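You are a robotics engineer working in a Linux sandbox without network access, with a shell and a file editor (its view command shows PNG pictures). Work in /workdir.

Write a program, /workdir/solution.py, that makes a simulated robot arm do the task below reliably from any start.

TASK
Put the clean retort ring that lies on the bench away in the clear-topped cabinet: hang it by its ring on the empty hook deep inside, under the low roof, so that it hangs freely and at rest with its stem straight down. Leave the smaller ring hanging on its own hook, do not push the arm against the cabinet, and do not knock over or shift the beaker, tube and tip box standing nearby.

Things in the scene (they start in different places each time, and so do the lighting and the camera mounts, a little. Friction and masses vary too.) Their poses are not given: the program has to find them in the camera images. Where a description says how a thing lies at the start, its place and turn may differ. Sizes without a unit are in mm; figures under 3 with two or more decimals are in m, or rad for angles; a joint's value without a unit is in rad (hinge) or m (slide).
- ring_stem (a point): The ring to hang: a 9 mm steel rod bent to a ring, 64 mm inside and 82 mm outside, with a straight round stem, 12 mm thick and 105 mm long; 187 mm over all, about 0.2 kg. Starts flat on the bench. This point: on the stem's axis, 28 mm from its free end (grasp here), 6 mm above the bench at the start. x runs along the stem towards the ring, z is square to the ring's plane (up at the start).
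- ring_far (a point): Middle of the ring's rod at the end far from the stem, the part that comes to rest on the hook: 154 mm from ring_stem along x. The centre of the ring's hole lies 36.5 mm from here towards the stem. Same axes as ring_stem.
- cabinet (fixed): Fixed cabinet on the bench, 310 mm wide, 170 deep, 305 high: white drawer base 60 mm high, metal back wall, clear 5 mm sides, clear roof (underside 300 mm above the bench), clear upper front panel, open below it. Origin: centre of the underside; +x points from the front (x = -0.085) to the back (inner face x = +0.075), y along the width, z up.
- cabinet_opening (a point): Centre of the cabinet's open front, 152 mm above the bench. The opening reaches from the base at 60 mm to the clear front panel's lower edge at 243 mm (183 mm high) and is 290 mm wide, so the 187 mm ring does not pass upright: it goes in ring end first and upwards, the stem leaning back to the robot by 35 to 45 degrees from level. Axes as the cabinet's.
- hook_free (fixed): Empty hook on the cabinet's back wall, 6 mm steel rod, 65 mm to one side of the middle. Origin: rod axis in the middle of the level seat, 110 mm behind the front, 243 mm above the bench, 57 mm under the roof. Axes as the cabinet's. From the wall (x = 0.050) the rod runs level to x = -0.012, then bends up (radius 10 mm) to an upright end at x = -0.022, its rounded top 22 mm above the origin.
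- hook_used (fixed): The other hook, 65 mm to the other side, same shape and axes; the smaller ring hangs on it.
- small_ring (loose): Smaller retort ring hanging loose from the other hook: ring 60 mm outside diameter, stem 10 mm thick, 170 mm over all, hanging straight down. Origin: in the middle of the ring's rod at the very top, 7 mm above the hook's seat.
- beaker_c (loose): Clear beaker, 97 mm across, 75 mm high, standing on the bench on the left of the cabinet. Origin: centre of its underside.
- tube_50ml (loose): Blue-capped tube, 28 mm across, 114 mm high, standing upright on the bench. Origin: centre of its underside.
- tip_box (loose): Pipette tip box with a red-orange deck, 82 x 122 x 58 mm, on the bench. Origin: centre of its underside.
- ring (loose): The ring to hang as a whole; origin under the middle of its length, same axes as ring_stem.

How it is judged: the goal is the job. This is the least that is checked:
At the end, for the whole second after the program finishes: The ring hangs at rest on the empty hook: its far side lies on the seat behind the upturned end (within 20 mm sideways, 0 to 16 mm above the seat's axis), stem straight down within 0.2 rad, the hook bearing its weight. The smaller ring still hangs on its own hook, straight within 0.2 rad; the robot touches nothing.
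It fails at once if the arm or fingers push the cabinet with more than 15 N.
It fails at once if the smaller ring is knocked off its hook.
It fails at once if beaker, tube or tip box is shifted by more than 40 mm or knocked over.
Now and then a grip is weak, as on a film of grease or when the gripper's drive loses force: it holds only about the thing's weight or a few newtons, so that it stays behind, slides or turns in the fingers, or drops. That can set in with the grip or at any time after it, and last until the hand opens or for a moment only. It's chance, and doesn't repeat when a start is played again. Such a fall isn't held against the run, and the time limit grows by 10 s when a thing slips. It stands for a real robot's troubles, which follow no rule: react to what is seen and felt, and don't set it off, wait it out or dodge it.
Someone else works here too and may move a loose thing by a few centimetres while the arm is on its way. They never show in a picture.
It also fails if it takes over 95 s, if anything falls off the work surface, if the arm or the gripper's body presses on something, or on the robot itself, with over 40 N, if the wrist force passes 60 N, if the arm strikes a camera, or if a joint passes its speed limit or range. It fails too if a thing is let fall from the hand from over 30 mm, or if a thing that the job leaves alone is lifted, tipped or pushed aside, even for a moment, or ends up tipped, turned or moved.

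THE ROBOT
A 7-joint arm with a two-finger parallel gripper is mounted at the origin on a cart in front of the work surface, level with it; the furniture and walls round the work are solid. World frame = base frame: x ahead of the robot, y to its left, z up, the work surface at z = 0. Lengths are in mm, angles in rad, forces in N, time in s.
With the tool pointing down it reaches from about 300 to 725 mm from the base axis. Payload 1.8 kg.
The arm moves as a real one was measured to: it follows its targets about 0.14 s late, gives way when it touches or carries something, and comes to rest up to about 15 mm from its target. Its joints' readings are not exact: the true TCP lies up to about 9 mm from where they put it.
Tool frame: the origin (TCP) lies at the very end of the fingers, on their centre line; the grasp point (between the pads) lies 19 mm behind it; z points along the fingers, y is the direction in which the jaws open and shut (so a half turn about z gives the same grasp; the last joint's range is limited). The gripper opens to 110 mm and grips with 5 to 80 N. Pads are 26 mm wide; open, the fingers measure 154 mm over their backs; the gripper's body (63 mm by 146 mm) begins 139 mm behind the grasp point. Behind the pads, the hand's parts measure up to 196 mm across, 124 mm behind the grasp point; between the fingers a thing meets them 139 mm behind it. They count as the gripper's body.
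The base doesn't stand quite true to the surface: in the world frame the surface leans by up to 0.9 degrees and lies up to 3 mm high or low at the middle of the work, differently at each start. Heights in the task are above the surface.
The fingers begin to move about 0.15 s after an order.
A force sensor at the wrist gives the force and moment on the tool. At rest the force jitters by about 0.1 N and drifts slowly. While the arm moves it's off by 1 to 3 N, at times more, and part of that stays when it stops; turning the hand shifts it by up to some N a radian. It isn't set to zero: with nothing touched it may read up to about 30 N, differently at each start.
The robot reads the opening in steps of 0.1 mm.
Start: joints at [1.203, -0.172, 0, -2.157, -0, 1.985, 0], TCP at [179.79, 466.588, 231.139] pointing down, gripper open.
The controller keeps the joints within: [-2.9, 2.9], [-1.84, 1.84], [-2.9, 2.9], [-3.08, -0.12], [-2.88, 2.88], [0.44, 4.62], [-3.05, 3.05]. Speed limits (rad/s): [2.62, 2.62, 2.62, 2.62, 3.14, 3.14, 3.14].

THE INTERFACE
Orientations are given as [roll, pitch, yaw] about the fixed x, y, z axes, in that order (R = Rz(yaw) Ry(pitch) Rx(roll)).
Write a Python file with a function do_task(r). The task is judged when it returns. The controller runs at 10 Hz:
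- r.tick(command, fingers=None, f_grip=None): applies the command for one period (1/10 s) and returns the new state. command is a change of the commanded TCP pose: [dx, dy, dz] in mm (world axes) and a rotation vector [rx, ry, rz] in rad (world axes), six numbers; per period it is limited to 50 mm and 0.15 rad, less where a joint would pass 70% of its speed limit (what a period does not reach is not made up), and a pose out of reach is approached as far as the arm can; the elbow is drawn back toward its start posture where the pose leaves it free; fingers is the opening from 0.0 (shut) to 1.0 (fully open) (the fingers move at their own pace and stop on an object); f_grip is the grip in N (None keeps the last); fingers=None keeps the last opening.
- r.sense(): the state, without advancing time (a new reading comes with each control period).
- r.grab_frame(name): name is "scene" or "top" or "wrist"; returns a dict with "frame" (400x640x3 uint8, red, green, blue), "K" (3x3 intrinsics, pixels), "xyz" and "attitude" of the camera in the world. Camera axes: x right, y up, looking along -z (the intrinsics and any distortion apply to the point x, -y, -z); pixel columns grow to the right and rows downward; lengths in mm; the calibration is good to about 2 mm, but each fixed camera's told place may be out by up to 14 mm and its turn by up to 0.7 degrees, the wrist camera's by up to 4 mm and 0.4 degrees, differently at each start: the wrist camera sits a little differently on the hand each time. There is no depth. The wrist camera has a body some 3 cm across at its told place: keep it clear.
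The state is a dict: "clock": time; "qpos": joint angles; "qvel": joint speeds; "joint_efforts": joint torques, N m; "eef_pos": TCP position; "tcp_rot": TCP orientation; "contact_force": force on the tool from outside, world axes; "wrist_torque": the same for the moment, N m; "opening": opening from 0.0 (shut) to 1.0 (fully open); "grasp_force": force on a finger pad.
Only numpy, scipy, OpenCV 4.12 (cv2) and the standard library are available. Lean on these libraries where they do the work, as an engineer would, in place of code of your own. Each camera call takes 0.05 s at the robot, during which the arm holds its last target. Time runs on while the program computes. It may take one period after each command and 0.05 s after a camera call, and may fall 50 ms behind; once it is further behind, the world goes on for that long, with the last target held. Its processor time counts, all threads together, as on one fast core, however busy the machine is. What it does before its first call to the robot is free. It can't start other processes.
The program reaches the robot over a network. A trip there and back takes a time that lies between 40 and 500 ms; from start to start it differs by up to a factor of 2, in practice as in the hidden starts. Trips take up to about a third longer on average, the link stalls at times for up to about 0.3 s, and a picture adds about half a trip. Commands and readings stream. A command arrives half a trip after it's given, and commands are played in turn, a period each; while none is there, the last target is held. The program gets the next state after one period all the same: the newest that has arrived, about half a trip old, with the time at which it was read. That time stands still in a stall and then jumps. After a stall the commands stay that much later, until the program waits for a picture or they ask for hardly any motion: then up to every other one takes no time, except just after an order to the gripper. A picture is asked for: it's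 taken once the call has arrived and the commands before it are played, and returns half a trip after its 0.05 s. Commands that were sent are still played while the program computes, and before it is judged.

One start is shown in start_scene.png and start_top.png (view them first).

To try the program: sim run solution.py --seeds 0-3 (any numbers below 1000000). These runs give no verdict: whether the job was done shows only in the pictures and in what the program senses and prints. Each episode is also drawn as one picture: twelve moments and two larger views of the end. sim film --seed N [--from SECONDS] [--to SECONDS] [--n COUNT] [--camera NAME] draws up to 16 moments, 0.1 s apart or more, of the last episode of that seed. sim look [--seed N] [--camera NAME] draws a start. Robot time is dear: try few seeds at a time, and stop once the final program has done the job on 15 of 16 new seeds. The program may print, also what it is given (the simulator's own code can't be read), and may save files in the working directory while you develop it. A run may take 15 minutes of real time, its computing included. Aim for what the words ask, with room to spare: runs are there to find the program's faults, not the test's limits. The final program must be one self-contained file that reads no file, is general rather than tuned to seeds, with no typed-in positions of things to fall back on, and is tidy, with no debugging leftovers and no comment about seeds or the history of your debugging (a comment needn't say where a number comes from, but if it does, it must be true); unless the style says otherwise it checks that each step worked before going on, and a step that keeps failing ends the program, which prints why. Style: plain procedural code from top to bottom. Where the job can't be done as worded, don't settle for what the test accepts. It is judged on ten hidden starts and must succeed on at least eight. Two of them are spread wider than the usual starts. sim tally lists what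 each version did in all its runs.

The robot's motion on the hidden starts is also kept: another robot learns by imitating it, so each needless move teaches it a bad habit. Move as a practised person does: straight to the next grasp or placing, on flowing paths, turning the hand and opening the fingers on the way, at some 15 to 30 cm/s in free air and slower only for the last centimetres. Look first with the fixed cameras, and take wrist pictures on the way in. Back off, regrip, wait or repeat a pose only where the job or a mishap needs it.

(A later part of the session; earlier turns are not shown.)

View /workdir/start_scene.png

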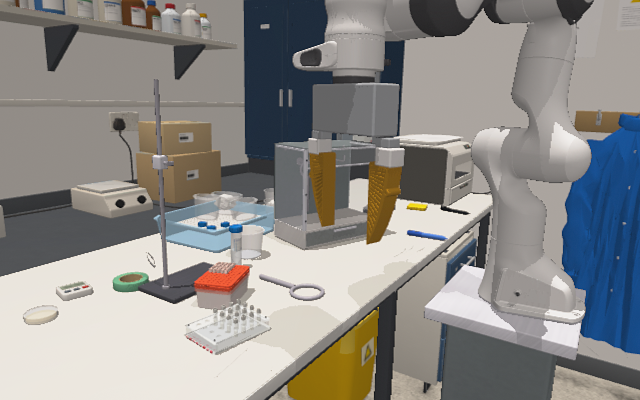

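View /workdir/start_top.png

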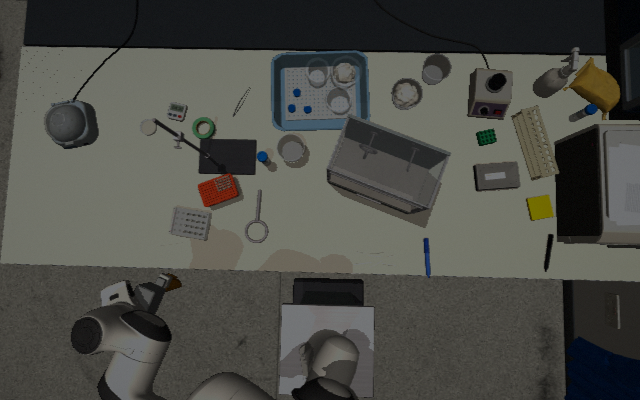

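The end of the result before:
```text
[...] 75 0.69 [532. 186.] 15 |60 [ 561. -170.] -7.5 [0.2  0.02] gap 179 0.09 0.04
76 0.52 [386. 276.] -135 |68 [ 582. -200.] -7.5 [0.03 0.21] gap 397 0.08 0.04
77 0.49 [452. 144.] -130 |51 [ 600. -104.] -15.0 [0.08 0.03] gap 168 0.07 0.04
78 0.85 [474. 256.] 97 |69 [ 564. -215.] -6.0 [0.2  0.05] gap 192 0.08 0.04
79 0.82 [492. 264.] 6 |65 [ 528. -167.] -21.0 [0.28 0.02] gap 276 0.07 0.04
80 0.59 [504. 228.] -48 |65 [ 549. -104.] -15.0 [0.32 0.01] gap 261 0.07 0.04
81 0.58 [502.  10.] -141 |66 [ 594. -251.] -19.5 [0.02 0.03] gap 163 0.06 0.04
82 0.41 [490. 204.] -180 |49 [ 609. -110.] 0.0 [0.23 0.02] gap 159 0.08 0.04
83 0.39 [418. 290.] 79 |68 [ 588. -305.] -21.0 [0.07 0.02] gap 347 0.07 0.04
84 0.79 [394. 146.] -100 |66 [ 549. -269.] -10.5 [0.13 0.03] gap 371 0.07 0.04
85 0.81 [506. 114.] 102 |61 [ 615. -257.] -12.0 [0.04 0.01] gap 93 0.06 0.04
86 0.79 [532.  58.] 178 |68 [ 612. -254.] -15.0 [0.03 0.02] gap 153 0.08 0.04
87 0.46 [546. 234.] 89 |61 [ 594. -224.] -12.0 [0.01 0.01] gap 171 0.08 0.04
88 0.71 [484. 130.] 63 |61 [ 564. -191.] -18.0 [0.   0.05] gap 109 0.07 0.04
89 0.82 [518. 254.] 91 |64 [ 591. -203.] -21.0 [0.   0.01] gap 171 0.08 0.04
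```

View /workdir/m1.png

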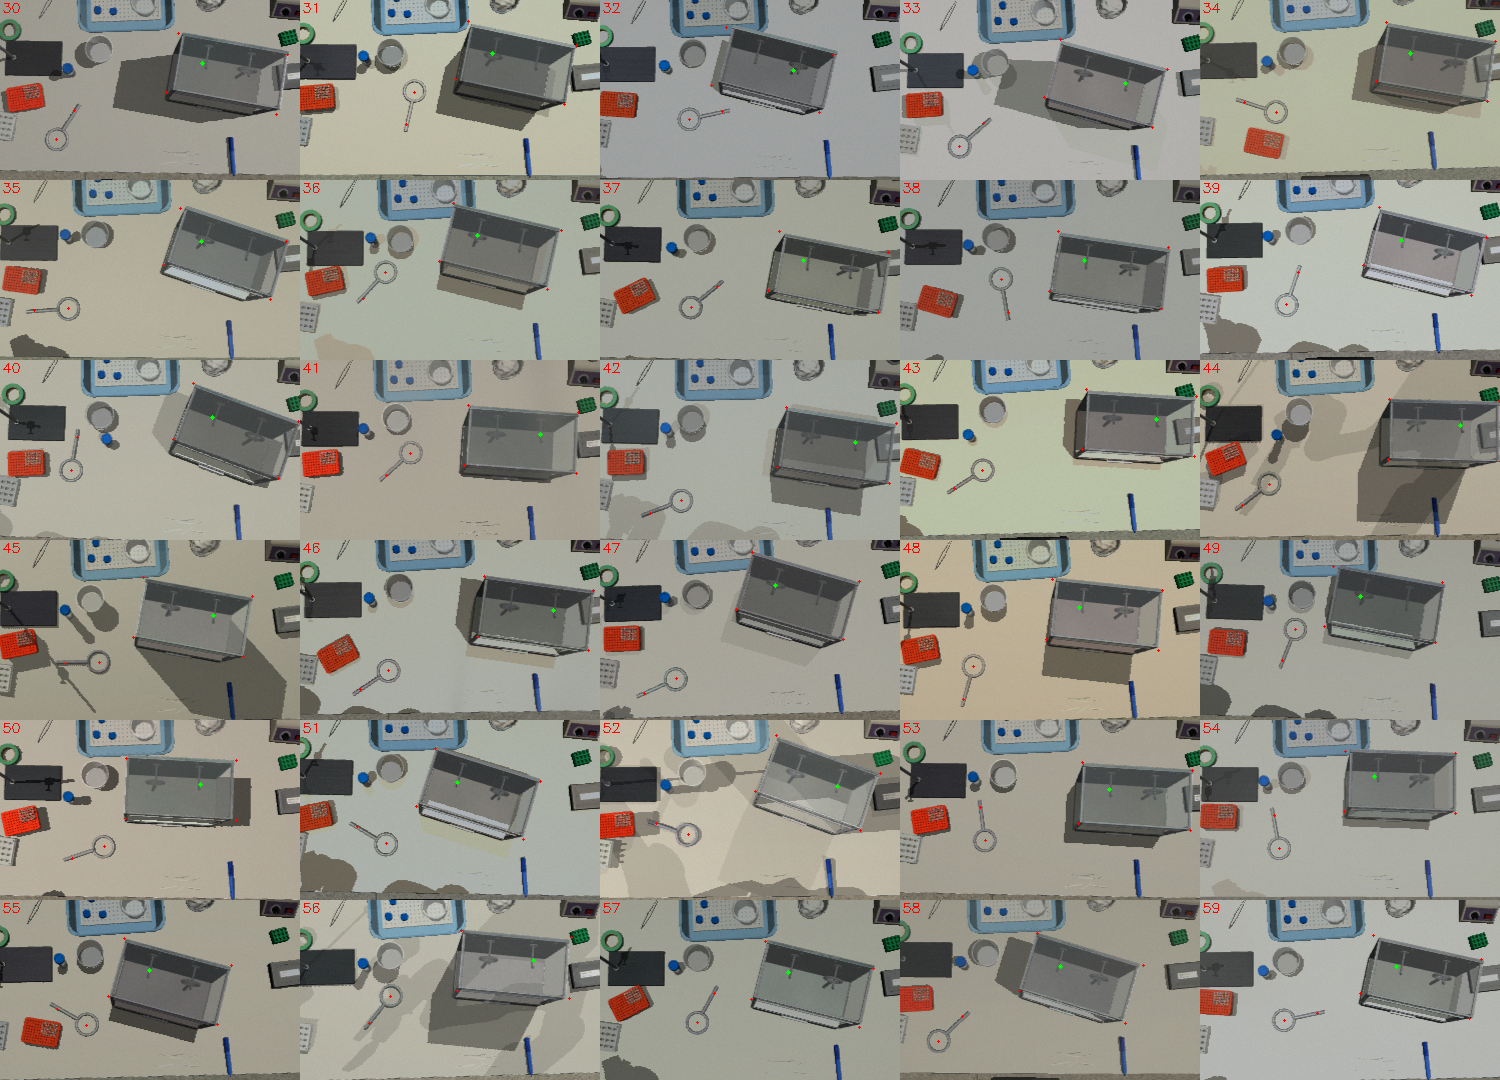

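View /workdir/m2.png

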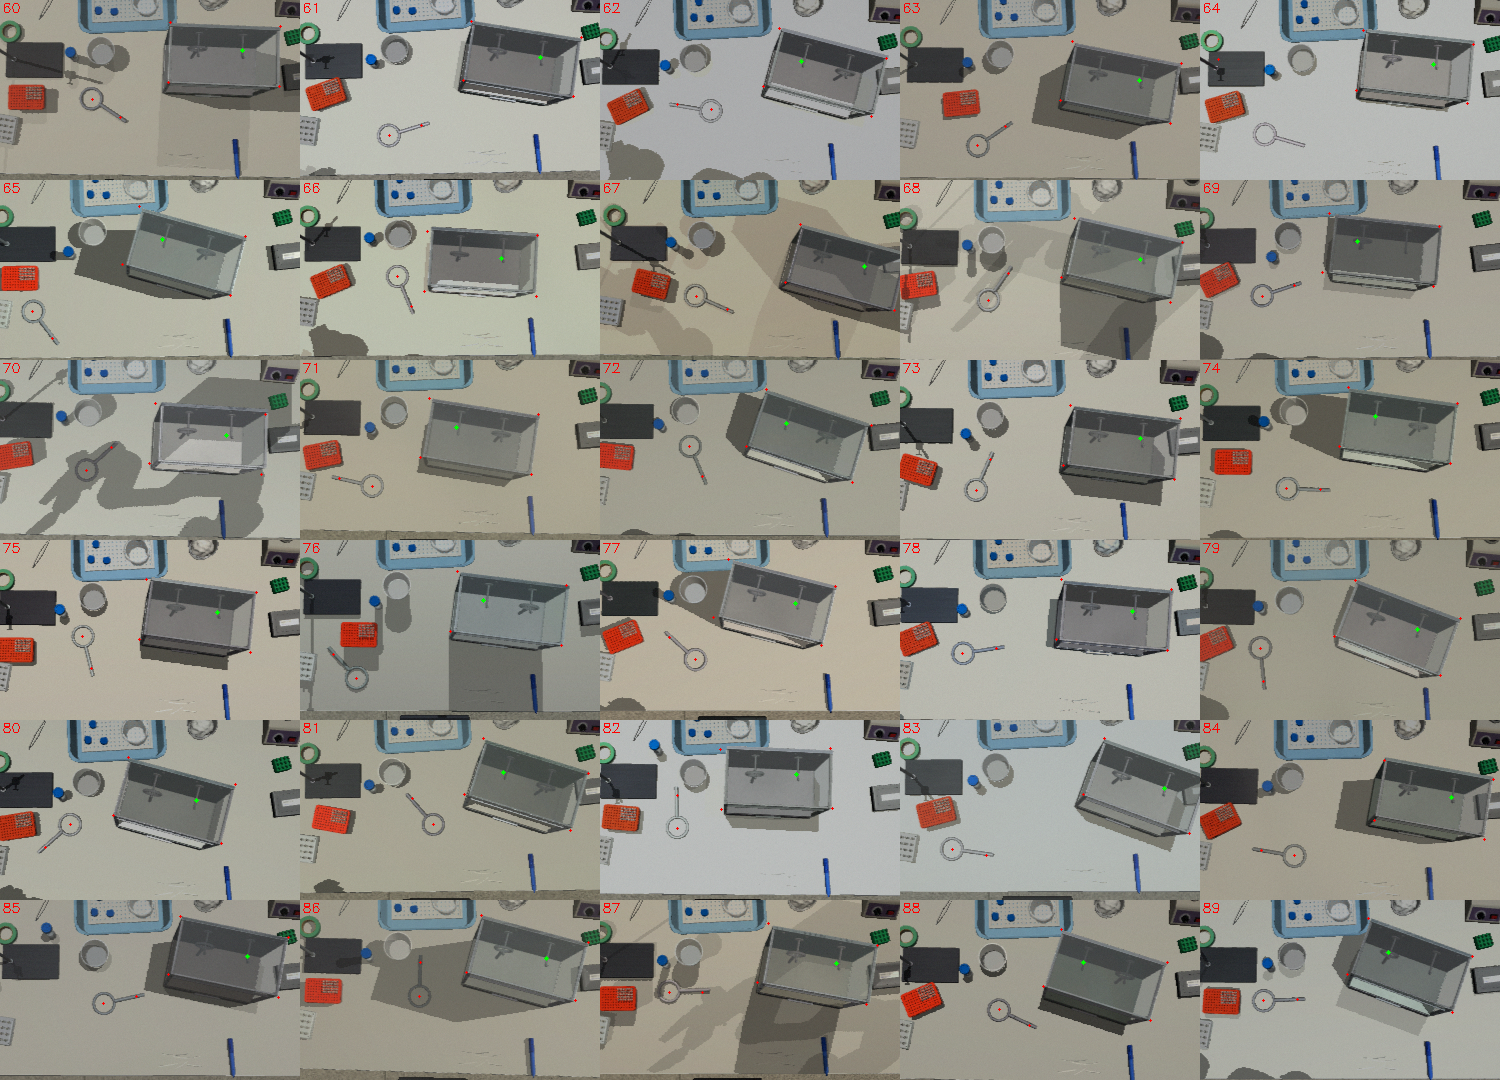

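```bash
cd /workdir; cat > mot.py <<'E'
import pickle,os,time
LOG=dict(st=[],shots=[])
def rotation(pose):
    return Rot.from_euler('ZYX',[pose[3],-pose[4],np.pi+pose[5]])
def tick(r,arm,pose,fingers=None,grip=None):
    old=arm['cmd']
    s=r.tick(np.r_[pose[:3]-old[:3],(rotation(pose)*rotation(old).inv()).as_rotvec()],fingers,grip)
    arm['cmd']=np.array(pose,float); LOG['st'].append((pose.copy(),s)); return s
def path(start,legs,blend=7):
    pts=np.array([start]+[p for p,_ in legs]); t=[0]
    for a,(b,v) in zip(pts,legs):
        t.append(t[-1]+max(np.linalg.norm(b[:3]-a[:3])/v,np.linalg.norm(b[3:]-a[3:])/1.2,.05))
    ts=np.arange(-blend,int(t[-1]*10)+blend+2)*.1
    raw=np.array([np.interp(ts,t,c) for c in pts.T]); w=np.hanning(blend+2)[1:-1]; w/=w.sum()
    out=np.array([np.convolve(c,w,'valid') for c in raw]).T
    return out[blend//2+2:len(out)-blend//2]
def move(r,arm,legs,fingers=None,blend=7):
    for p in path(arm['cmd'],legs,blend): s=tick(r,arm,p,fingers); fingers=None
    return s
def hold(r,arm,n,fingers=None,grip=None):
    for _ in range(n): s=tick(r,arm,arm['cmd'],fingers,grip); fingers=grip=None
    return s
def look(r,name,tag=''):
    f=r.grab_frame(name); LOG['shots'].append((tag,name,f,r.sense(),len(LOG['st']))); return camera(f)
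E
cat > e1.py <<'E'
def do_task(r):
  try:
    s=r.sense(); arm=dict(cmd=np.r_[s['eef_pos'],s['tcp_rot'][2],0,0])
    top=look(r,'top')
    sc,c,yaw=find_ring(top,5,np.array([260.,-400]),np.array([700.,480]))
    _,cc,cy=find_cabinet(top); fs=free_side(top,cc,cy); side=1 if fs[0]<fs[1] else -1
    print(c,yaw,cc,cy,side)
    for h,v in((130,250),(40,150)):
        u=np.array([np.cos(yaw),np.sin(yaw)]); g=c-u*105
        az=np.arctan2(g[1],g[0]); yaw=az+(yaw-az+np.pi)%(2*np.pi)-np.pi
        move(r,arm,[(np.r_[g,h,yaw,0,0],v)],.36); hold(r,arm,2)
        w=look(r,'wrist','ring%d'%h)
        sc,c2,yaw2=find_ring(w,5,c-170,c+170,1.); print(sc,c2-c,yaw2-yaw); c=c2; yaw+=(yaw2-yaw+np.pi)%(2*np.pi)-np.pi
    u=np.array([np.cos(yaw),np.sin(yaw)]); g=c-u*105
    s=r.sense(); e=arm['cmd'][:3]-s['eef_pos']; print('err',e)
    move(r,arm,[(np.r_[np.r_[g,16]+e,yaw,0,0],80)]); s=hold(r,arm,3); f0=s['contact_force']
    for i in range(40):
        s=tick(r,arm,arm['cmd']-[0,0,1.2,0,0,0]); print(s['eef_pos'].round(1),arm['cmd'][2].round(1),(s['contact_force']-f0).round(1))
        if s['contact_force'][2]-f0[2]>4: break
    s=hold(r,arm,5);print((s['contact_force']-f0).round(1)); look(r,'wrist','touch')
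    hold(r,arm,1,0.,60)
    for i in range(10): s=hold(r,arm,1); print(s['opening']*110,s['grasp_force'],(s['contact_force']-f0).round(1))
    look(r,'wrist','closed')
    R=Rot.from_euler('z',cy).as_matrix()
    def P(x,z,th):
        th=np.radians(th); p=np.r_[x,65*side,z,cy,th,0]; p[:3]=R@p[:3]+np.r_[cc,0]-rotation(p).apply([141,0,-5]); return p
    move(r,arm,[(arm['cmd']+[0,0,130,0,0,0],200)]); hold(r,arm,3); look(r,'wrist','lifted')
    move(r,arm,[(P(-150,205,40),200)]); hold(r,arm,3); look(r,'wrist','pre40');look(r,'top','pre40')
    move(r,arm,[(P(-115,205,50),100)]); hold(r,arm,3); look(r,'wrist','pre50')
    s=r.sense(); print(s['qpos'],arm['cmd'][:3]-s['eef_pos'])
  finally:
    pickle.dump(LOG,open('d/log_%d.pkl'%time.time_ns(),'wb'))
E
cat per.py mot.py e1.py > x1.py; sim run x1.py --seeds 1,7
cat > show.py <<'E'
import pickle,sys,glob,cv2,numpy as np
p=sorted(glob.glob('d/log_*'))[int(sys.argv[1])]; L=pickle.load(open(p,'rb'))
o=[]
for tag,n,f,s,k in L['shots']:
    if n=='top' and len(sys.argv)<3: continue
    v=f['frame'][...,::-1].copy(); cv2.putText(v,tag,(2,14),0,.5,(0,0,255)); o.append(v)
if len(o)%2:o.append(o[0]*0)
cv2.imwrite('m.png',np.vstack([np.hstack(o[i:i+2]) for i in range(0,len(o),2)]))
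E
python3 show.py -1
```

View /workdir/m.png

```text
seed 1: stopped at 12.52 s: the arm or the gripper's body pressed on something with over 40 N (gripper body/arm wrist3 on cabinet_c6) (12.52 s, 0.11 s of it while the program computed)
  peaks (forces smoothed over 0.04 s; joint_speed as a share of its limit): {'wrist_N': 44.87, 'joint_speed': 0.3}
  printed:
    [466. 228.] 2.0420352248333655 [ 564. -173.] -0.05235987755982989 -1
    0.78125083 [ 15. -15.] 0.0
    0.5679963 [-2. -1.] 0.05235987755983018
    err [2.54177457 2.50389351 2.45886259]
    [528.1 120.5  21.4] 18.7 [-0.1  0.1 -1. ]
    [527.6 120.7  18.8] 17.5 [ 0.2  0.2 -0.4]
    [527.6 121.   18.6] 16.3 [0.6 0.8 0.3]
    [527.8 121.5  18.5] 15.1 [ 0.   0.3 -0.2]
    [527.9 122.   18.4] 13.9 [ 0.1  0.4 -0.3]
    [528.  122.4  18.2] 12.7 [ 0.   0.5 -0.2]
    [528.2 122.9  17.7] 11.5 [-0.5  0.   0.2]
    [528.2 123.1  17. ] 10.3 [0.5 0.2 0.1]
    [528.2 123.4  15.8] 9.1 [ 0.1  0.8 -0.2]
    [528.2 123.7  14.4] 7.9 [ 0.2  0.4 -0.4]
    [528.3 123.9  13.2] 6.7 [-0.1  0.7 -0. ]
    [528.3 124.1  12.1] 5.5 [ 0.3  0.4 -0.5]
    [528.3 124.3  10.9] 4.3 [-0.2  0.8  0.2]
    [528.3 124.6   9.4] 3.1 [-0.3 -0.   0.5]
    [528.3 124.8   8.2] 1.9 [ 0.2  0.8 -0.6]
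    [528.4 125.    7.2] 0.7 [ 0.2  0.2 -0.2]
    [528.4 125.1   6.6] -0.5 [ 0.2  0.8 -0.1]
    [528.4 125.4   4.9] -1.7 [0.2 0.5 0.3]
    [528.5 125.6   3.9] -2.9 [-1.2 -0.1  3.5]
    [528.5 125.5   3.9] -4.1 [-0.9 -0.2  4.1]
    [-2.2 -0.4  7.9]
    39.607963800904976 4.603008114499971 [-2.7 -0.3  9.2]
    39.607963800904976 4.603481430094689 [-2.9 -0.4  9.2]
    39.607963800904976 4.628745303489268 [-3.  -0.3  9.4]
    19.861719457013578 1.8843028228729963 [0.4 0.1 3.1]
    7.967782805429866 60.52702118642628 [-0.9  0.2  6.1]
    7.967782805429866 60.58587687090039 [-1.   0.2  7. ]
    7.967782805429866 60.62777856364846 [-1.3  0.2  7.3]
    7.967782805429866 60.67931614816189 [-1.9 -0.   7.9]
    7.967782805429866 60.719609297811985 [-1.8  0.2  8.5]
    7.967782805429866 60.759829253829594 [-2.2 -0.   9. ]
seed 7: stopped at 14.55 s: the arm or the gripper's body pressed on something with over 40 N (14.55 s, 0.1 s of it while the program computed)
  peaks (forces smoothed over 0.04 s; joint_speed as a share of its limit): {'wrist_N': 11.49, 'joint_speed': 0.72}
  printed:
    [462. 152.] -1.8325957145940461 [ 552. -251.] -0.2879793265790644 -1
    0.53648585 [1. 4.] 0.0
    0.60450304 [ 0. -1.] 2.220446049250313e-16
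    err [-0.67407576  3.20709229  1.96704882]
    [491.7 256.8  22.4] 18.1 [ 1.   0.1 -0.6]
    [492.1 256.7  21.9] 16.9 [ 0.8  0.4 -0.3]
    [492.1 256.9  21.9] 15.7 [ 1.2  0.3 -0.2]
    [492.1 256.9  21.9] 14.5 [ 0.8  0.3 -0.1]
    [492.1 256.9  21.8] 13.3 [ 0.9  0.2 -0. ]
    [492.3 257.   21.4] 12.1 [1.1 0.2 0.1]
    [492.6 257.2  20.7] 10.9 [ 0.8  0.2 -0.3]
    [492.8 257.4  19.5] 9.7 [ 1.6 -0.2  0.5]
    [493.3 257.7  17.9] 8.5 [ 1.6 -0.   0.4]
    [493.6 257.8  17.1] 7.3 [1.8 0.2 0.7]
    [493.9 257.9  16.4] 6.1 [1.3 0.1 0.6]
    [494.2 258.   15.5] 4.9 [1.3 0.1 1. ]
    [494.5 258.1  14.7] 3.7 [1.7 0.2 0.9]
    [494.7 258.2  13.9] 2.5 [ 1.9 -0.1  1.1]
    [495.  258.3  13. ] 1.3 [2.4 0.5 1. ]
    [495.3 258.4  12.2] 0.1 [ 2.1 -0.   1.5]
    [495.7 258.6  11.1] -1.1 [2.5 0.1 1.5]
    [495.9 258.6  10.4] -2.3 [2.8 0.2 1.4]
    [496.3 258.7   9.6] -3.5 [2.6 0.1 1.5]
    [496.6 258.8   8.6] -4.7 [2.7 0.2 2.5]
    [496.6 258.8   8.4] -5.9 [ 1.9 -0.2  4.9]
    [ 1.6 -0.7  5.5]
    39.607963800904976 3.5259896388743073 [ 1.6 -1.1  5.5]
    39.607963800904976 3.529324486880796 [ 1.5 -1.   5.4]
    37.99131221719457 2.1893121098764823 [ 1.5 -0.4  2.7]
    7.967782805429866 60.71930494676053 [-0.7 -2.   9.3]
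    7.967782805429866 61.174103017965535 [-0.6 -1.6  8.4]
    7.967782805429866 61.191629930781346 [-0.4 -1.3  8.5]
    7.967782805429866 61.20694675018967 [-0.6 -1.2  8.9]
    7.967782805429866 61.22005989500394 [-0.5 -1.3  8.9]
    7.967782805429866 61.23857477396086 [-0.4 -1.4  9.1]
    7.967782805429866 61.25251164752626 [-0.4 -1.5  9.4]
seed 1 drawn, picture: /workdir/pics/film_4_1.png
seed 7 drawn, picture: /workdir/pics/film_4_7.png
2 run
```

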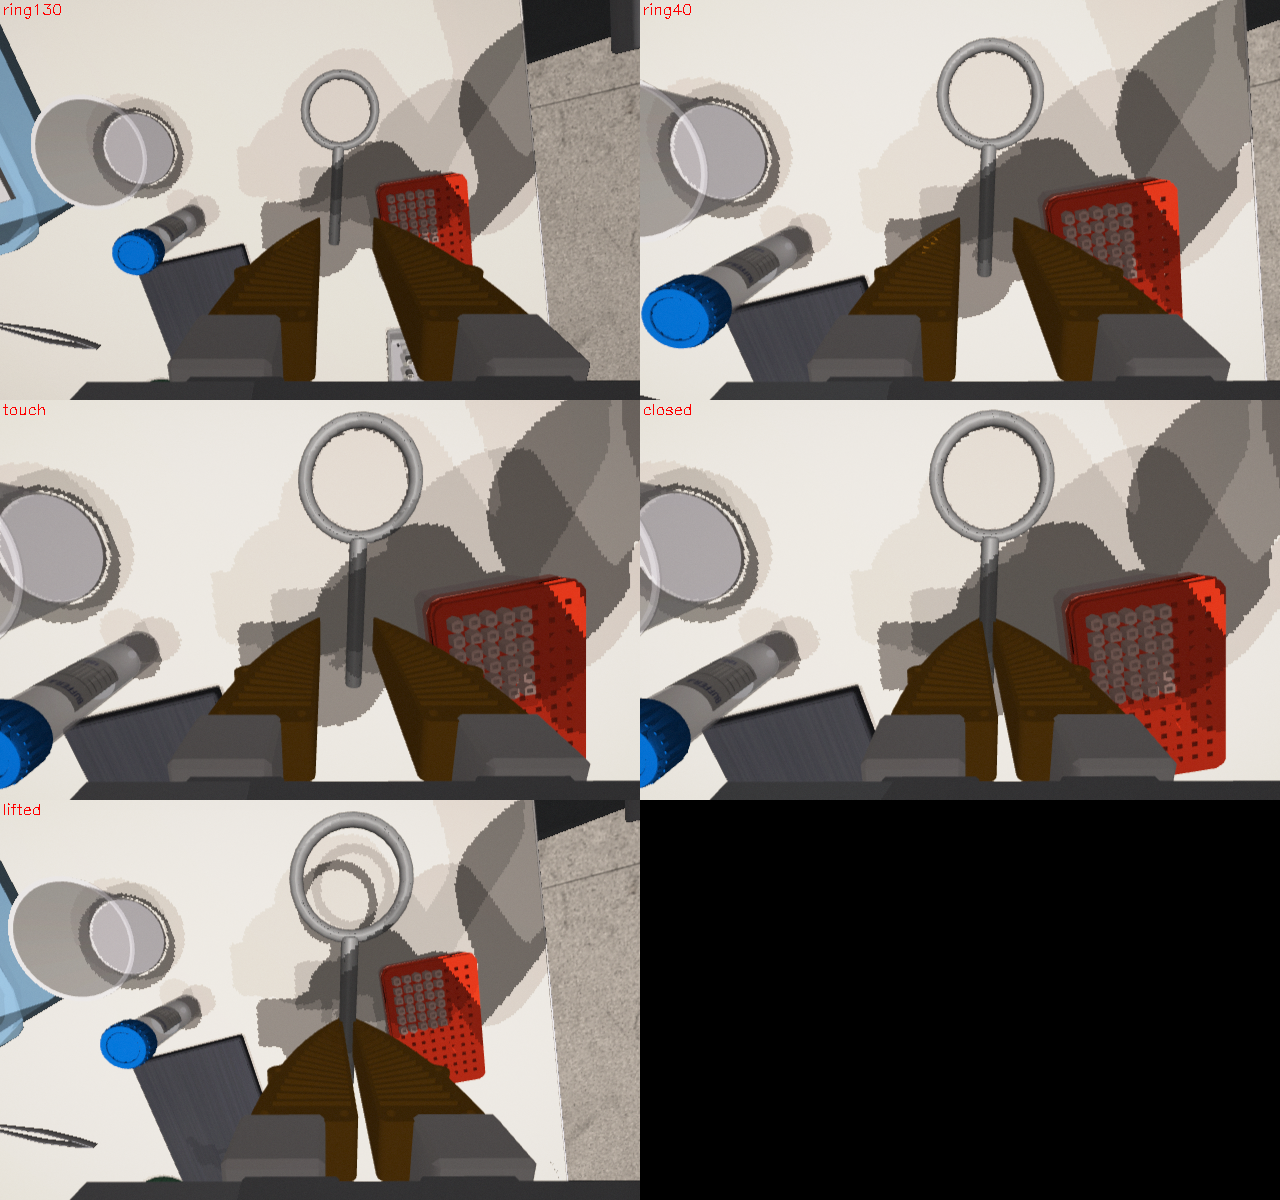

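View /workdir/pics/film_4_1.png

View /workdir/pics/film_4_7.png

```bash
cd /workdir; python3 -c "
import pickle,glob,numpy as np
np.set_printoptions(precision=2,suppress=True,linewidth=200)
for p in sorted(glob.glob('d/log_*')):
  L=pickle.load(open(p,'rb'))
  for c,s in L['st'][::4]: print('%.1f'%s['clock'],c,s['eef_pos'].round(0),s['qpos'],s['contact_force'].round(1),s['wrist_torque'])
  print()
"
```

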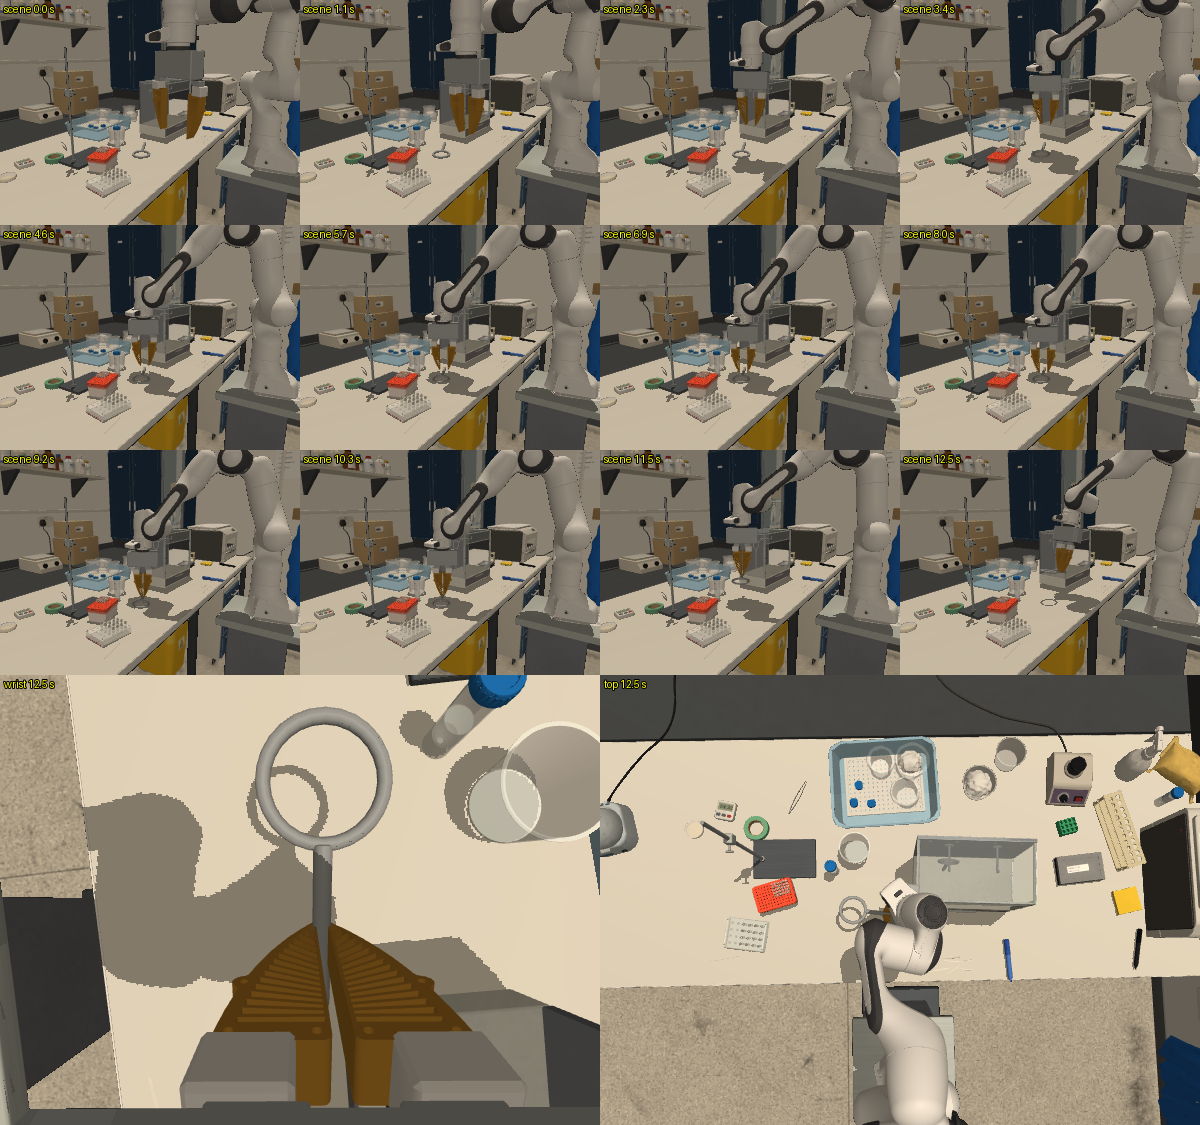

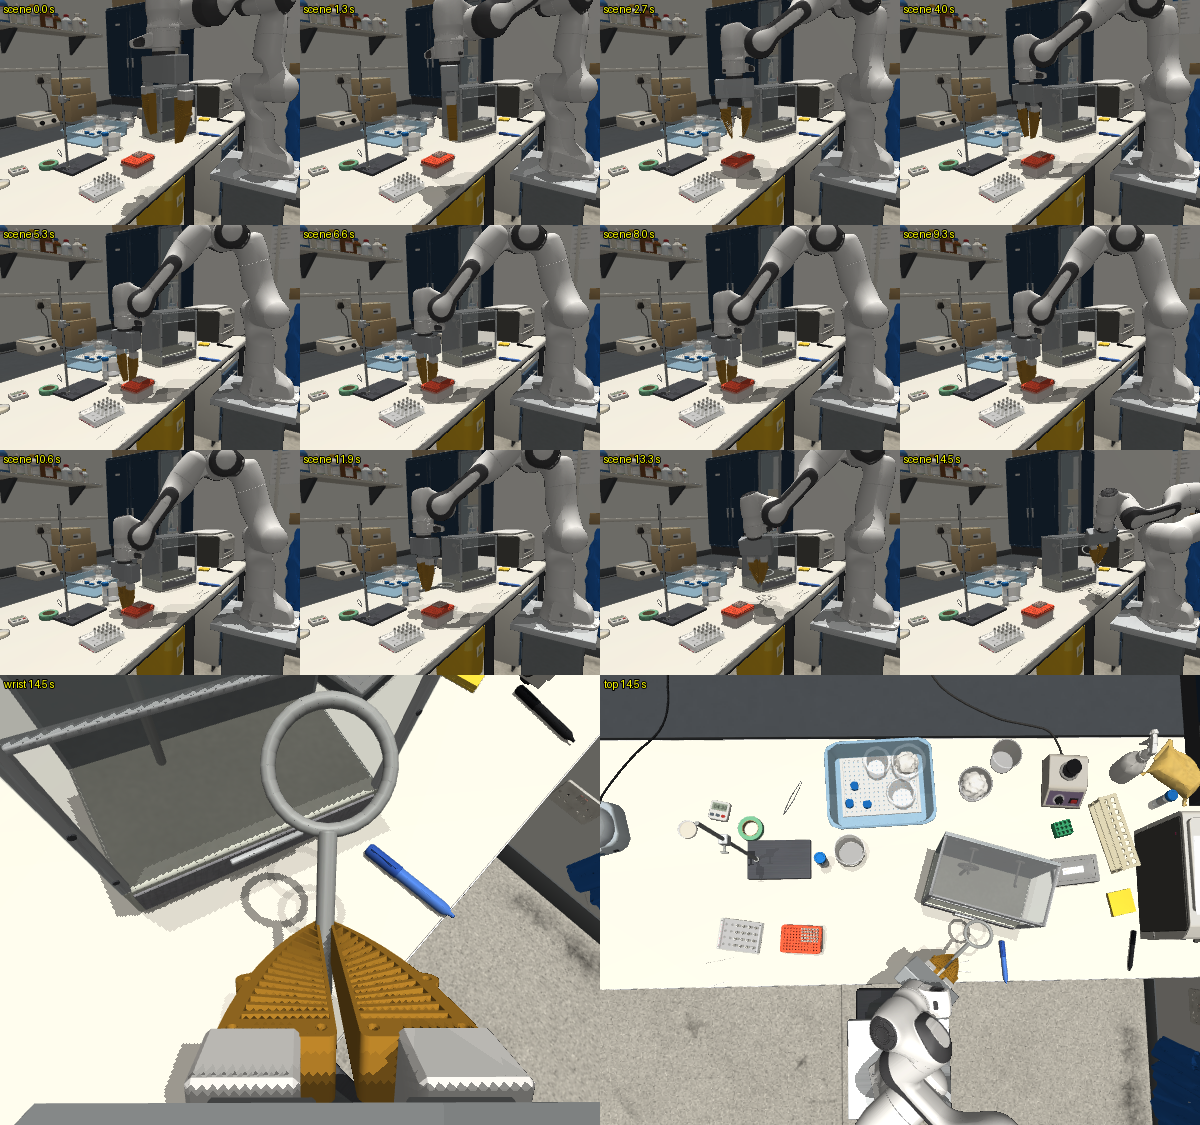

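```text
0.5 [201.11 445.92 224.72   1.25   0.     0.  ] [180. 467. 231.] [ 1.2  -0.17 -0.   -2.16  0.    1.99  0.  ] [ 0.8 -4.2 -1.8] [-0.05  0.02 -0.05]
0.9 [266.93 380.32 204.77   1.42   0.     0.  ] [192. 457. 225.] [ 1.2  -0.17 -0.03 -2.17 -0.    1.99 -0.07] [-1.1 -3.5 -1.5] [ 0.09  0.18 -0.05]
1.3 [336.19 311.31 183.78   1.59   0.     0.  ] [264. 394. 202.] [ 1.13 -0.21 -0.14 -2.26 -0.03  2.04 -0.39] [ 0.9 -3.  -2.3] [-0.03 -0.07 -0.04]
1.7 [405.44 242.29 162.8    1.77   0.     0.  ] [339. 316. 181.] [ 1.03 -0.23 -0.27 -2.34 -0.06  2.1  -0.78] [-0.4 -4.7 -2.8] [-0.06 -0.07 -0.02]
2.1 [474.23 173.75 141.95   1.94   0.     0.  ] [401. 244. 166.] [ 0.93 -0.22 -0.37 -2.36 -0.08  2.16 -1.15] [ 0.9 -3.5 -1.8] [-0.11 -0.06 -0.02]
2.5 [512.33 135.77 130.4    2.04   0.     0.  ] [466. 169. 142.] [ 0.81 -0.11 -0.45 -2.32 -0.06  2.22 -1.54] [ 1.  -2.8 -1.1] [-0.15 -0.08 -0.01]
3.4 [517.68 130.43 100.81   2.04   0.     0.  ] [507. 133. 129.] [ 0.69  0.01 -0.42 -2.23 -0.01  2.23 -1.76] [ 0.7 -3.6 -2.1] [-0.07 -0.06 -0.  ]
3.8 [526.8  121.31  50.33   2.04   0.     0.  ] [515. 130. 108.] [ 0.65  0.05 -0.4  -2.23  0.01  2.28 -1.79] [ 2.7 -3.5 -1.5] [-0.09 -0.05 -0.  ]
4.1 [528.48 119.63  41.05   2.04   0.     0.  ] [524. 120.  56.] [ 0.58  0.17 -0.35 -2.24  0.06  2.39 -1.85] [ 1.4 -3.4 -2.2] [-0.08 -0.07 -0.01]
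5.0 [533.68 123.32  19.91   2.09   0.     0.  ] [526. 118.  38.] [ 0.52  0.21 -0.29 -2.24  0.07  2.43 -1.86] [ 0.4 -4.6 -0.9] [-0.08 -0.06 -0.  ]
5.4 [533.68 123.32  18.71   2.09   0.     0.  ] [528. 121.  21.] [ 0.48  0.24 -0.25 -2.24  0.07  2.47 -1.9 ] [ 0.7 -4.1 -2.8] [-0.07 -0.06 -0.01]
5.8 [533.68 123.32  13.91   2.09   0.     0.  ] [528. 122.  18.] [ 0.45  0.25 -0.21 -2.24  0.07  2.47 -1.9 ] [ 0.9 -3.9 -2.1] [-0.08 -0.07  0.  ]
6.2 [533.68 123.32   9.11   2.09   0.     0.  ] [528. 123.  16.] [ 0.42  0.25 -0.19 -2.24  0.07  2.48 -1.9 ] [ 1.  -3.4 -1.9] [-0.1  -0.07 -0.  ]
6.6 [533.68 123.32   4.31   2.09   0.     0.  ] [528. 124.  11.] [ 0.4   0.26 -0.16 -2.24  0.07  2.49 -1.9 ] [ 0.7 -3.5 -1.5] [-0.1  -0.07 -0.  ]
6.9 [533.68 123.32  -0.49   2.09   0.     0.  ] [528. 125.   7.] [ 0.38  0.27 -0.14 -2.24  0.07  2.5  -1.9 ] [ 1.  -3.4 -1.8] [-0.11 -0.07 -0.  ]
7.4 [533.68 123.32  -4.09   2.09   0.     0.  ] [528. 126.   4.] [ 0.36  0.28 -0.12 -2.24  0.07  2.51 -1.9 ] [-0.5 -4.6  3.5] [-0.28  0.43  0.  ]
7.8 [533.68 123.32  -4.09   2.09   0.     0.  ] [529. 126.   4.] [ 0.34  0.28 -0.11 -2.24  0.06  2.51 -1.9 ] [-1.4 -4.7  6.2] [-0.34  0.72 -0.01]
8.7 [533.68 123.32  -4.09   2.09   0.     0.  ] [529. 126.   4.] [ 0.33  0.28 -0.09 -2.24  0.06  2.51 -1.9 ] [-2.2 -4.5  7.6] [-0.4   0.98 -0.04]
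9.1 [533.68 123.32  -4.09   2.09   0.     0.  ] [531. 126.   4.] [ 0.32  0.28 -0.09 -2.24  0.05  2.52 -1.9 ] [-0.5 -4.   5.5] [-0.24  0.49 -0.08]
9.9 [533.68 123.32  19.88   2.09   0.     0.  ] [531. 126.   4.] [ 0.3   0.28 -0.07 -2.24  0.05  2.52 -1.9 ] [-2.4 -4.5  8.7] [-0.36  1.12 -0.11]
10.3 [533.68 123.32  93.57   2.09   0.     0.  ] [532. 127.   9.] [ 0.3   0.27 -0.07 -2.23  0.04  2.49 -1.9 ] [ 2.2 -4.6 -5.2] [-0.31 -0.13  0.01]
10.7 [533.68 123.32 123.57   2.09   0.     0.  ] [536. 128.  77.] [ 0.29  0.16 -0.07 -2.18  0.03  2.33 -1.89] [ 1.  -4.4 -2.5] [-0.26 -0.2  -0.  ]
11.5 [511.4   89.25 122.29   1.88   0.07   0.  ] [534. 128. 116.] [ 0.29  0.09 -0.06 -2.16  0.02  2.25 -1.89] [ 1.2 -3.9 -4.4] [-0.3  -0.15 -0.01]
12.0 [468.03  22.94 119.81   1.47   0.2    0.  ] [521.  89. 109.] [ 0.23  0.06 -0.09 -2.21  0.08  2.24 -1.8 ] [ 3.2 -4.1 -3.5] [-0.36 -0.3  -0.02]
12.3 [424.27 -43.98 117.3    1.06   0.34   0.  ] [485.  26. 109.] [ 0.12 -0.06 -0.16 -2.37  0.21  2.28 -1.74] [ 9.7 13.9 -1.7] [ 1.9  -1.16  0.5 ]

0.5 [195.   456.48 226.21   1.06   0.     0.  ] [180. 467. 231.] [ 1.2  -0.17 -0.   -2.16  0.    1.99 -0.  ] [ 1.3 -4.1  0.5] [-0.09 -0.02  0.01]
0.9 [241.43 424.43 211.03   0.6    0.     0.  ] [197. 456. 225.] [ 1.18 -0.17 -0.02 -2.17  0.    1.99  0.14] [ 0.9 -3.9  0.1] [-0.04  0.01 -0.01]
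1.3 [290.28 390.71 195.05   0.12   0.     0.  ] [246. 424. 208.] [ 1.09 -0.17 -0.05 -2.21  0.    2.03  0.47] [ 2.3 -3.7  0.6] [-0.04 -0.08 -0.03]
1.7 [339.12 357.   179.08  -0.36   0.     0.  ] [282. 398. 196.] [ 1.02 -0.17 -0.07 -2.24 -0.    2.06  0.74] [ 0.5 -4.2  0.4] [ 0.   -0.02 -0.05]
2.1 [387.97 323.28 163.1   -0.84   0.     0.  ] [323. 367. 185.] [ 0.93 -0.16 -0.09 -2.27 -0.    2.1   1.07] [ 2.9 -5.6  0.5] [-0.07 -0.12 -0.06]
2.5 [436.82 289.56 147.12  -1.32   0.     0.  ] [368. 334. 169.] [ 0.84 -0.12 -0.11 -2.27 -0.    2.14  1.41] [ 2.  -3.9  1.5] [-0.06 -0.14 -0.07]
2.9 [479.98 259.77 133.01  -1.74   0.     0.  ] [418. 294. 150.] [ 0.75 -0.06 -0.14 -2.25  0.    2.19  1.8 ] [ 0.7 -4.6 -0.5] [-0.08 -0.13 -0.05]
3.3 [488.16 254.12 130.33  -1.82   0.     0.  ] [464. 261. 135.] [ 0.68  0.02 -0.17 -2.19 -0.    2.21  2.14] [ 1.8 -6.5  0.3] [-0.12 -0.2  -0.04]
4.2 [489.49 256.29  70.92  -1.83   0.     0.  ] [486. 250. 125.] [ 0.65  0.07 -0.17 -2.16  0.    2.23  2.28] [ 0.4 -5.9  1.8] [-0.09 -0.13 -0.02]
4.5 [490.16 257.4   40.62  -1.83   0.     0.  ] [490. 253.  75.] [ 0.63  0.16 -0.15 -2.18  0.01  2.34  2.28] [ 0.6 -4.5  0.6] [-0.08 -0.14 -0.02]
5.3 [489.75 258.79  26.45  -1.83   0.     0.  ] [491. 254.  39.] [ 0.6   0.23 -0.12 -2.19  0.02  2.41  2.28] [ 0.6 -5.   0.7] [-0.07 -0.15 -0.02]
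5.8 [489.54 259.49  19.35  -1.83   0.     0.  ] [491. 256.  30.] [ 0.59  0.25 -0.11 -2.2   0.02  2.44  2.28] [ 0.3 -4.7  0.9] [-0.07 -0.14 -0.01]
6.2 [489.54 259.49  15.75  -1.83   0.     0.  ] [492. 257.  22.] [ 0.58  0.26 -0.1  -2.2   0.02  2.46  2.29] [ 1.5 -4.8  1.9] [-0.16 -0.32  0.  ]
6.5 [489.54 259.49  10.95  -1.83   0.     0.  ] [493. 257.  21.] [ 0.57  0.27 -0.09 -2.2   0.02  2.46  2.29] [ 1.2 -4.9  1.8] [-0.16 -0.37 -0.01]
7.0 [489.54 259.49   6.15  -1.83   0.     0.  ] [494. 258.  16.] [ 0.56  0.28 -0.08 -2.2   0.02  2.48  2.29] [ 1.6 -5.   2.6] [-0.19 -0.46 -0.  ]
7.3 [489.54 259.49   1.35  -1.83   0.     0.  ] [495. 258.  13.] [ 0.55  0.28 -0.07 -2.2   0.02  2.49  2.29] [ 2.7 -4.6  3.1] [-0.21 -0.54  0.  ]
7.7 [489.54 259.49  -3.45  -1.83   0.     0.  ] [496. 259.  10.] [ 0.55  0.29 -0.06 -2.2   0.02  2.5   2.29] [ 2.9 -5.   3.6] [-0.22 -0.62  0.  ]
8.2 [489.54 259.49  -5.85  -1.83   0.     0.  ] [497. 259.   8.] [ 0.54  0.29 -0.06 -2.2   0.02  2.5   2.29] [ 1.9 -5.5  6.9] [-0.42 -0.33 -0.01]
9.0 [489.54 259.49  -5.85  -1.83   0.     0.  ] [497. 259.   8.] [ 0.53  0.29 -0.05 -2.2   0.02  2.5   2.29] [ 1.8 -6.1  7.6] [-0.54 -0.27  0.  ]
9.4 [489.54 259.49  -5.85  -1.83   0.     0.  ] [496. 260.   8.] [ 0.53  0.3  -0.05 -2.2   0.02  2.5   2.29] [-0.4 -7.1 11.4] [-1.17  0.03  0.  ]
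9.8 [489.54 259.49  -5.85  -1.83   0.     0.  ] [496. 260.   8.] [ 0.53  0.3  -0.05 -2.2   0.02  2.5   2.29] [-0.2 -6.4 11. ] [-0.75  0.07  0.02]
10.6 [489.54 259.49  34.88  -1.83   0.     0.  ] [496. 260.   8.] [ 0.53  0.3  -0.04 -2.2   0.02  2.5   2.29] [-0.3 -6.5 11.8] [-0.81  0.09  0.03]
11.0 [489.54 259.49 106.43  -1.83   0.     0.  ] [490. 261.  23.] [ 0.53  0.26 -0.04 -2.19  0.02  2.45  2.29] [ 1.3 -4.4 -3.8] [ 0.04 -0.18 -0.02]
11.4 [489.54 259.49 121.8   -1.83   0.     0.  ] [491. 264.  99.] [ 0.52  0.14 -0.04 -2.14  0.02  2.28  2.29] [ 0.1 -3.5 -1.2] [ 0.   -0.21 -0.02]
12.2 [467.25 203.8  120.54  -1.66   0.08   0.  ] [490. 264. 115.] [ 0.52  0.11 -0.03 -2.14  0.02  2.25  2.29] [ 0.9 -4.3 -1.3] [ 0.1  -0.24 -0.03]
12.7 [437.53 129.55 118.87  -1.43   0.18   0.  ] [474. 205. 108.] [ 0.49  0.05 -0.04 -2.22 -0.09  2.22  2.15] [ 0.4 -3.4 -2.7] [ 0.3  -0.25 -0.02]
13.1 [407.81  55.29 117.2   -1.2    0.28   0.  ] [441. 128. 110.] [ 0.45 -0.09 -0.06 -2.4  -0.24  2.22  1.97] [ 0.8 -5.5 -0.3] [ 0.62 -0.1  -0.04]
13.5 [378.09 -18.96 115.53  -0.97   0.39   0.  ] [412.  56. 108.] [ 0.4  -0.26 -0.08 -2.61 -0.41  2.28  1.81] [ 1.7 -4.7 -2. ] [ 0.89  0.1  -0.04]
13.9 [348.37 -93.22 113.86  -0.74   0.49   0.  ] [383. -20. 106.] [ 0.29 -0.49 -0.12 -2.85 -0.63  2.39  1.63] [ 0.3 -4.2 -3.2] [ 1.02  0.44 -0.04]
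14.3 [ 318.65 -167.47  112.19   -0.51    0.6     0.  ] [ 349. -123.  127.] [ 0.39 -0.85 -0.5  -3.03 -1.11  2.21  1.53] [-1.2 -5.9 -2. ] [ 1.15  0.91 -0.2 ]
```

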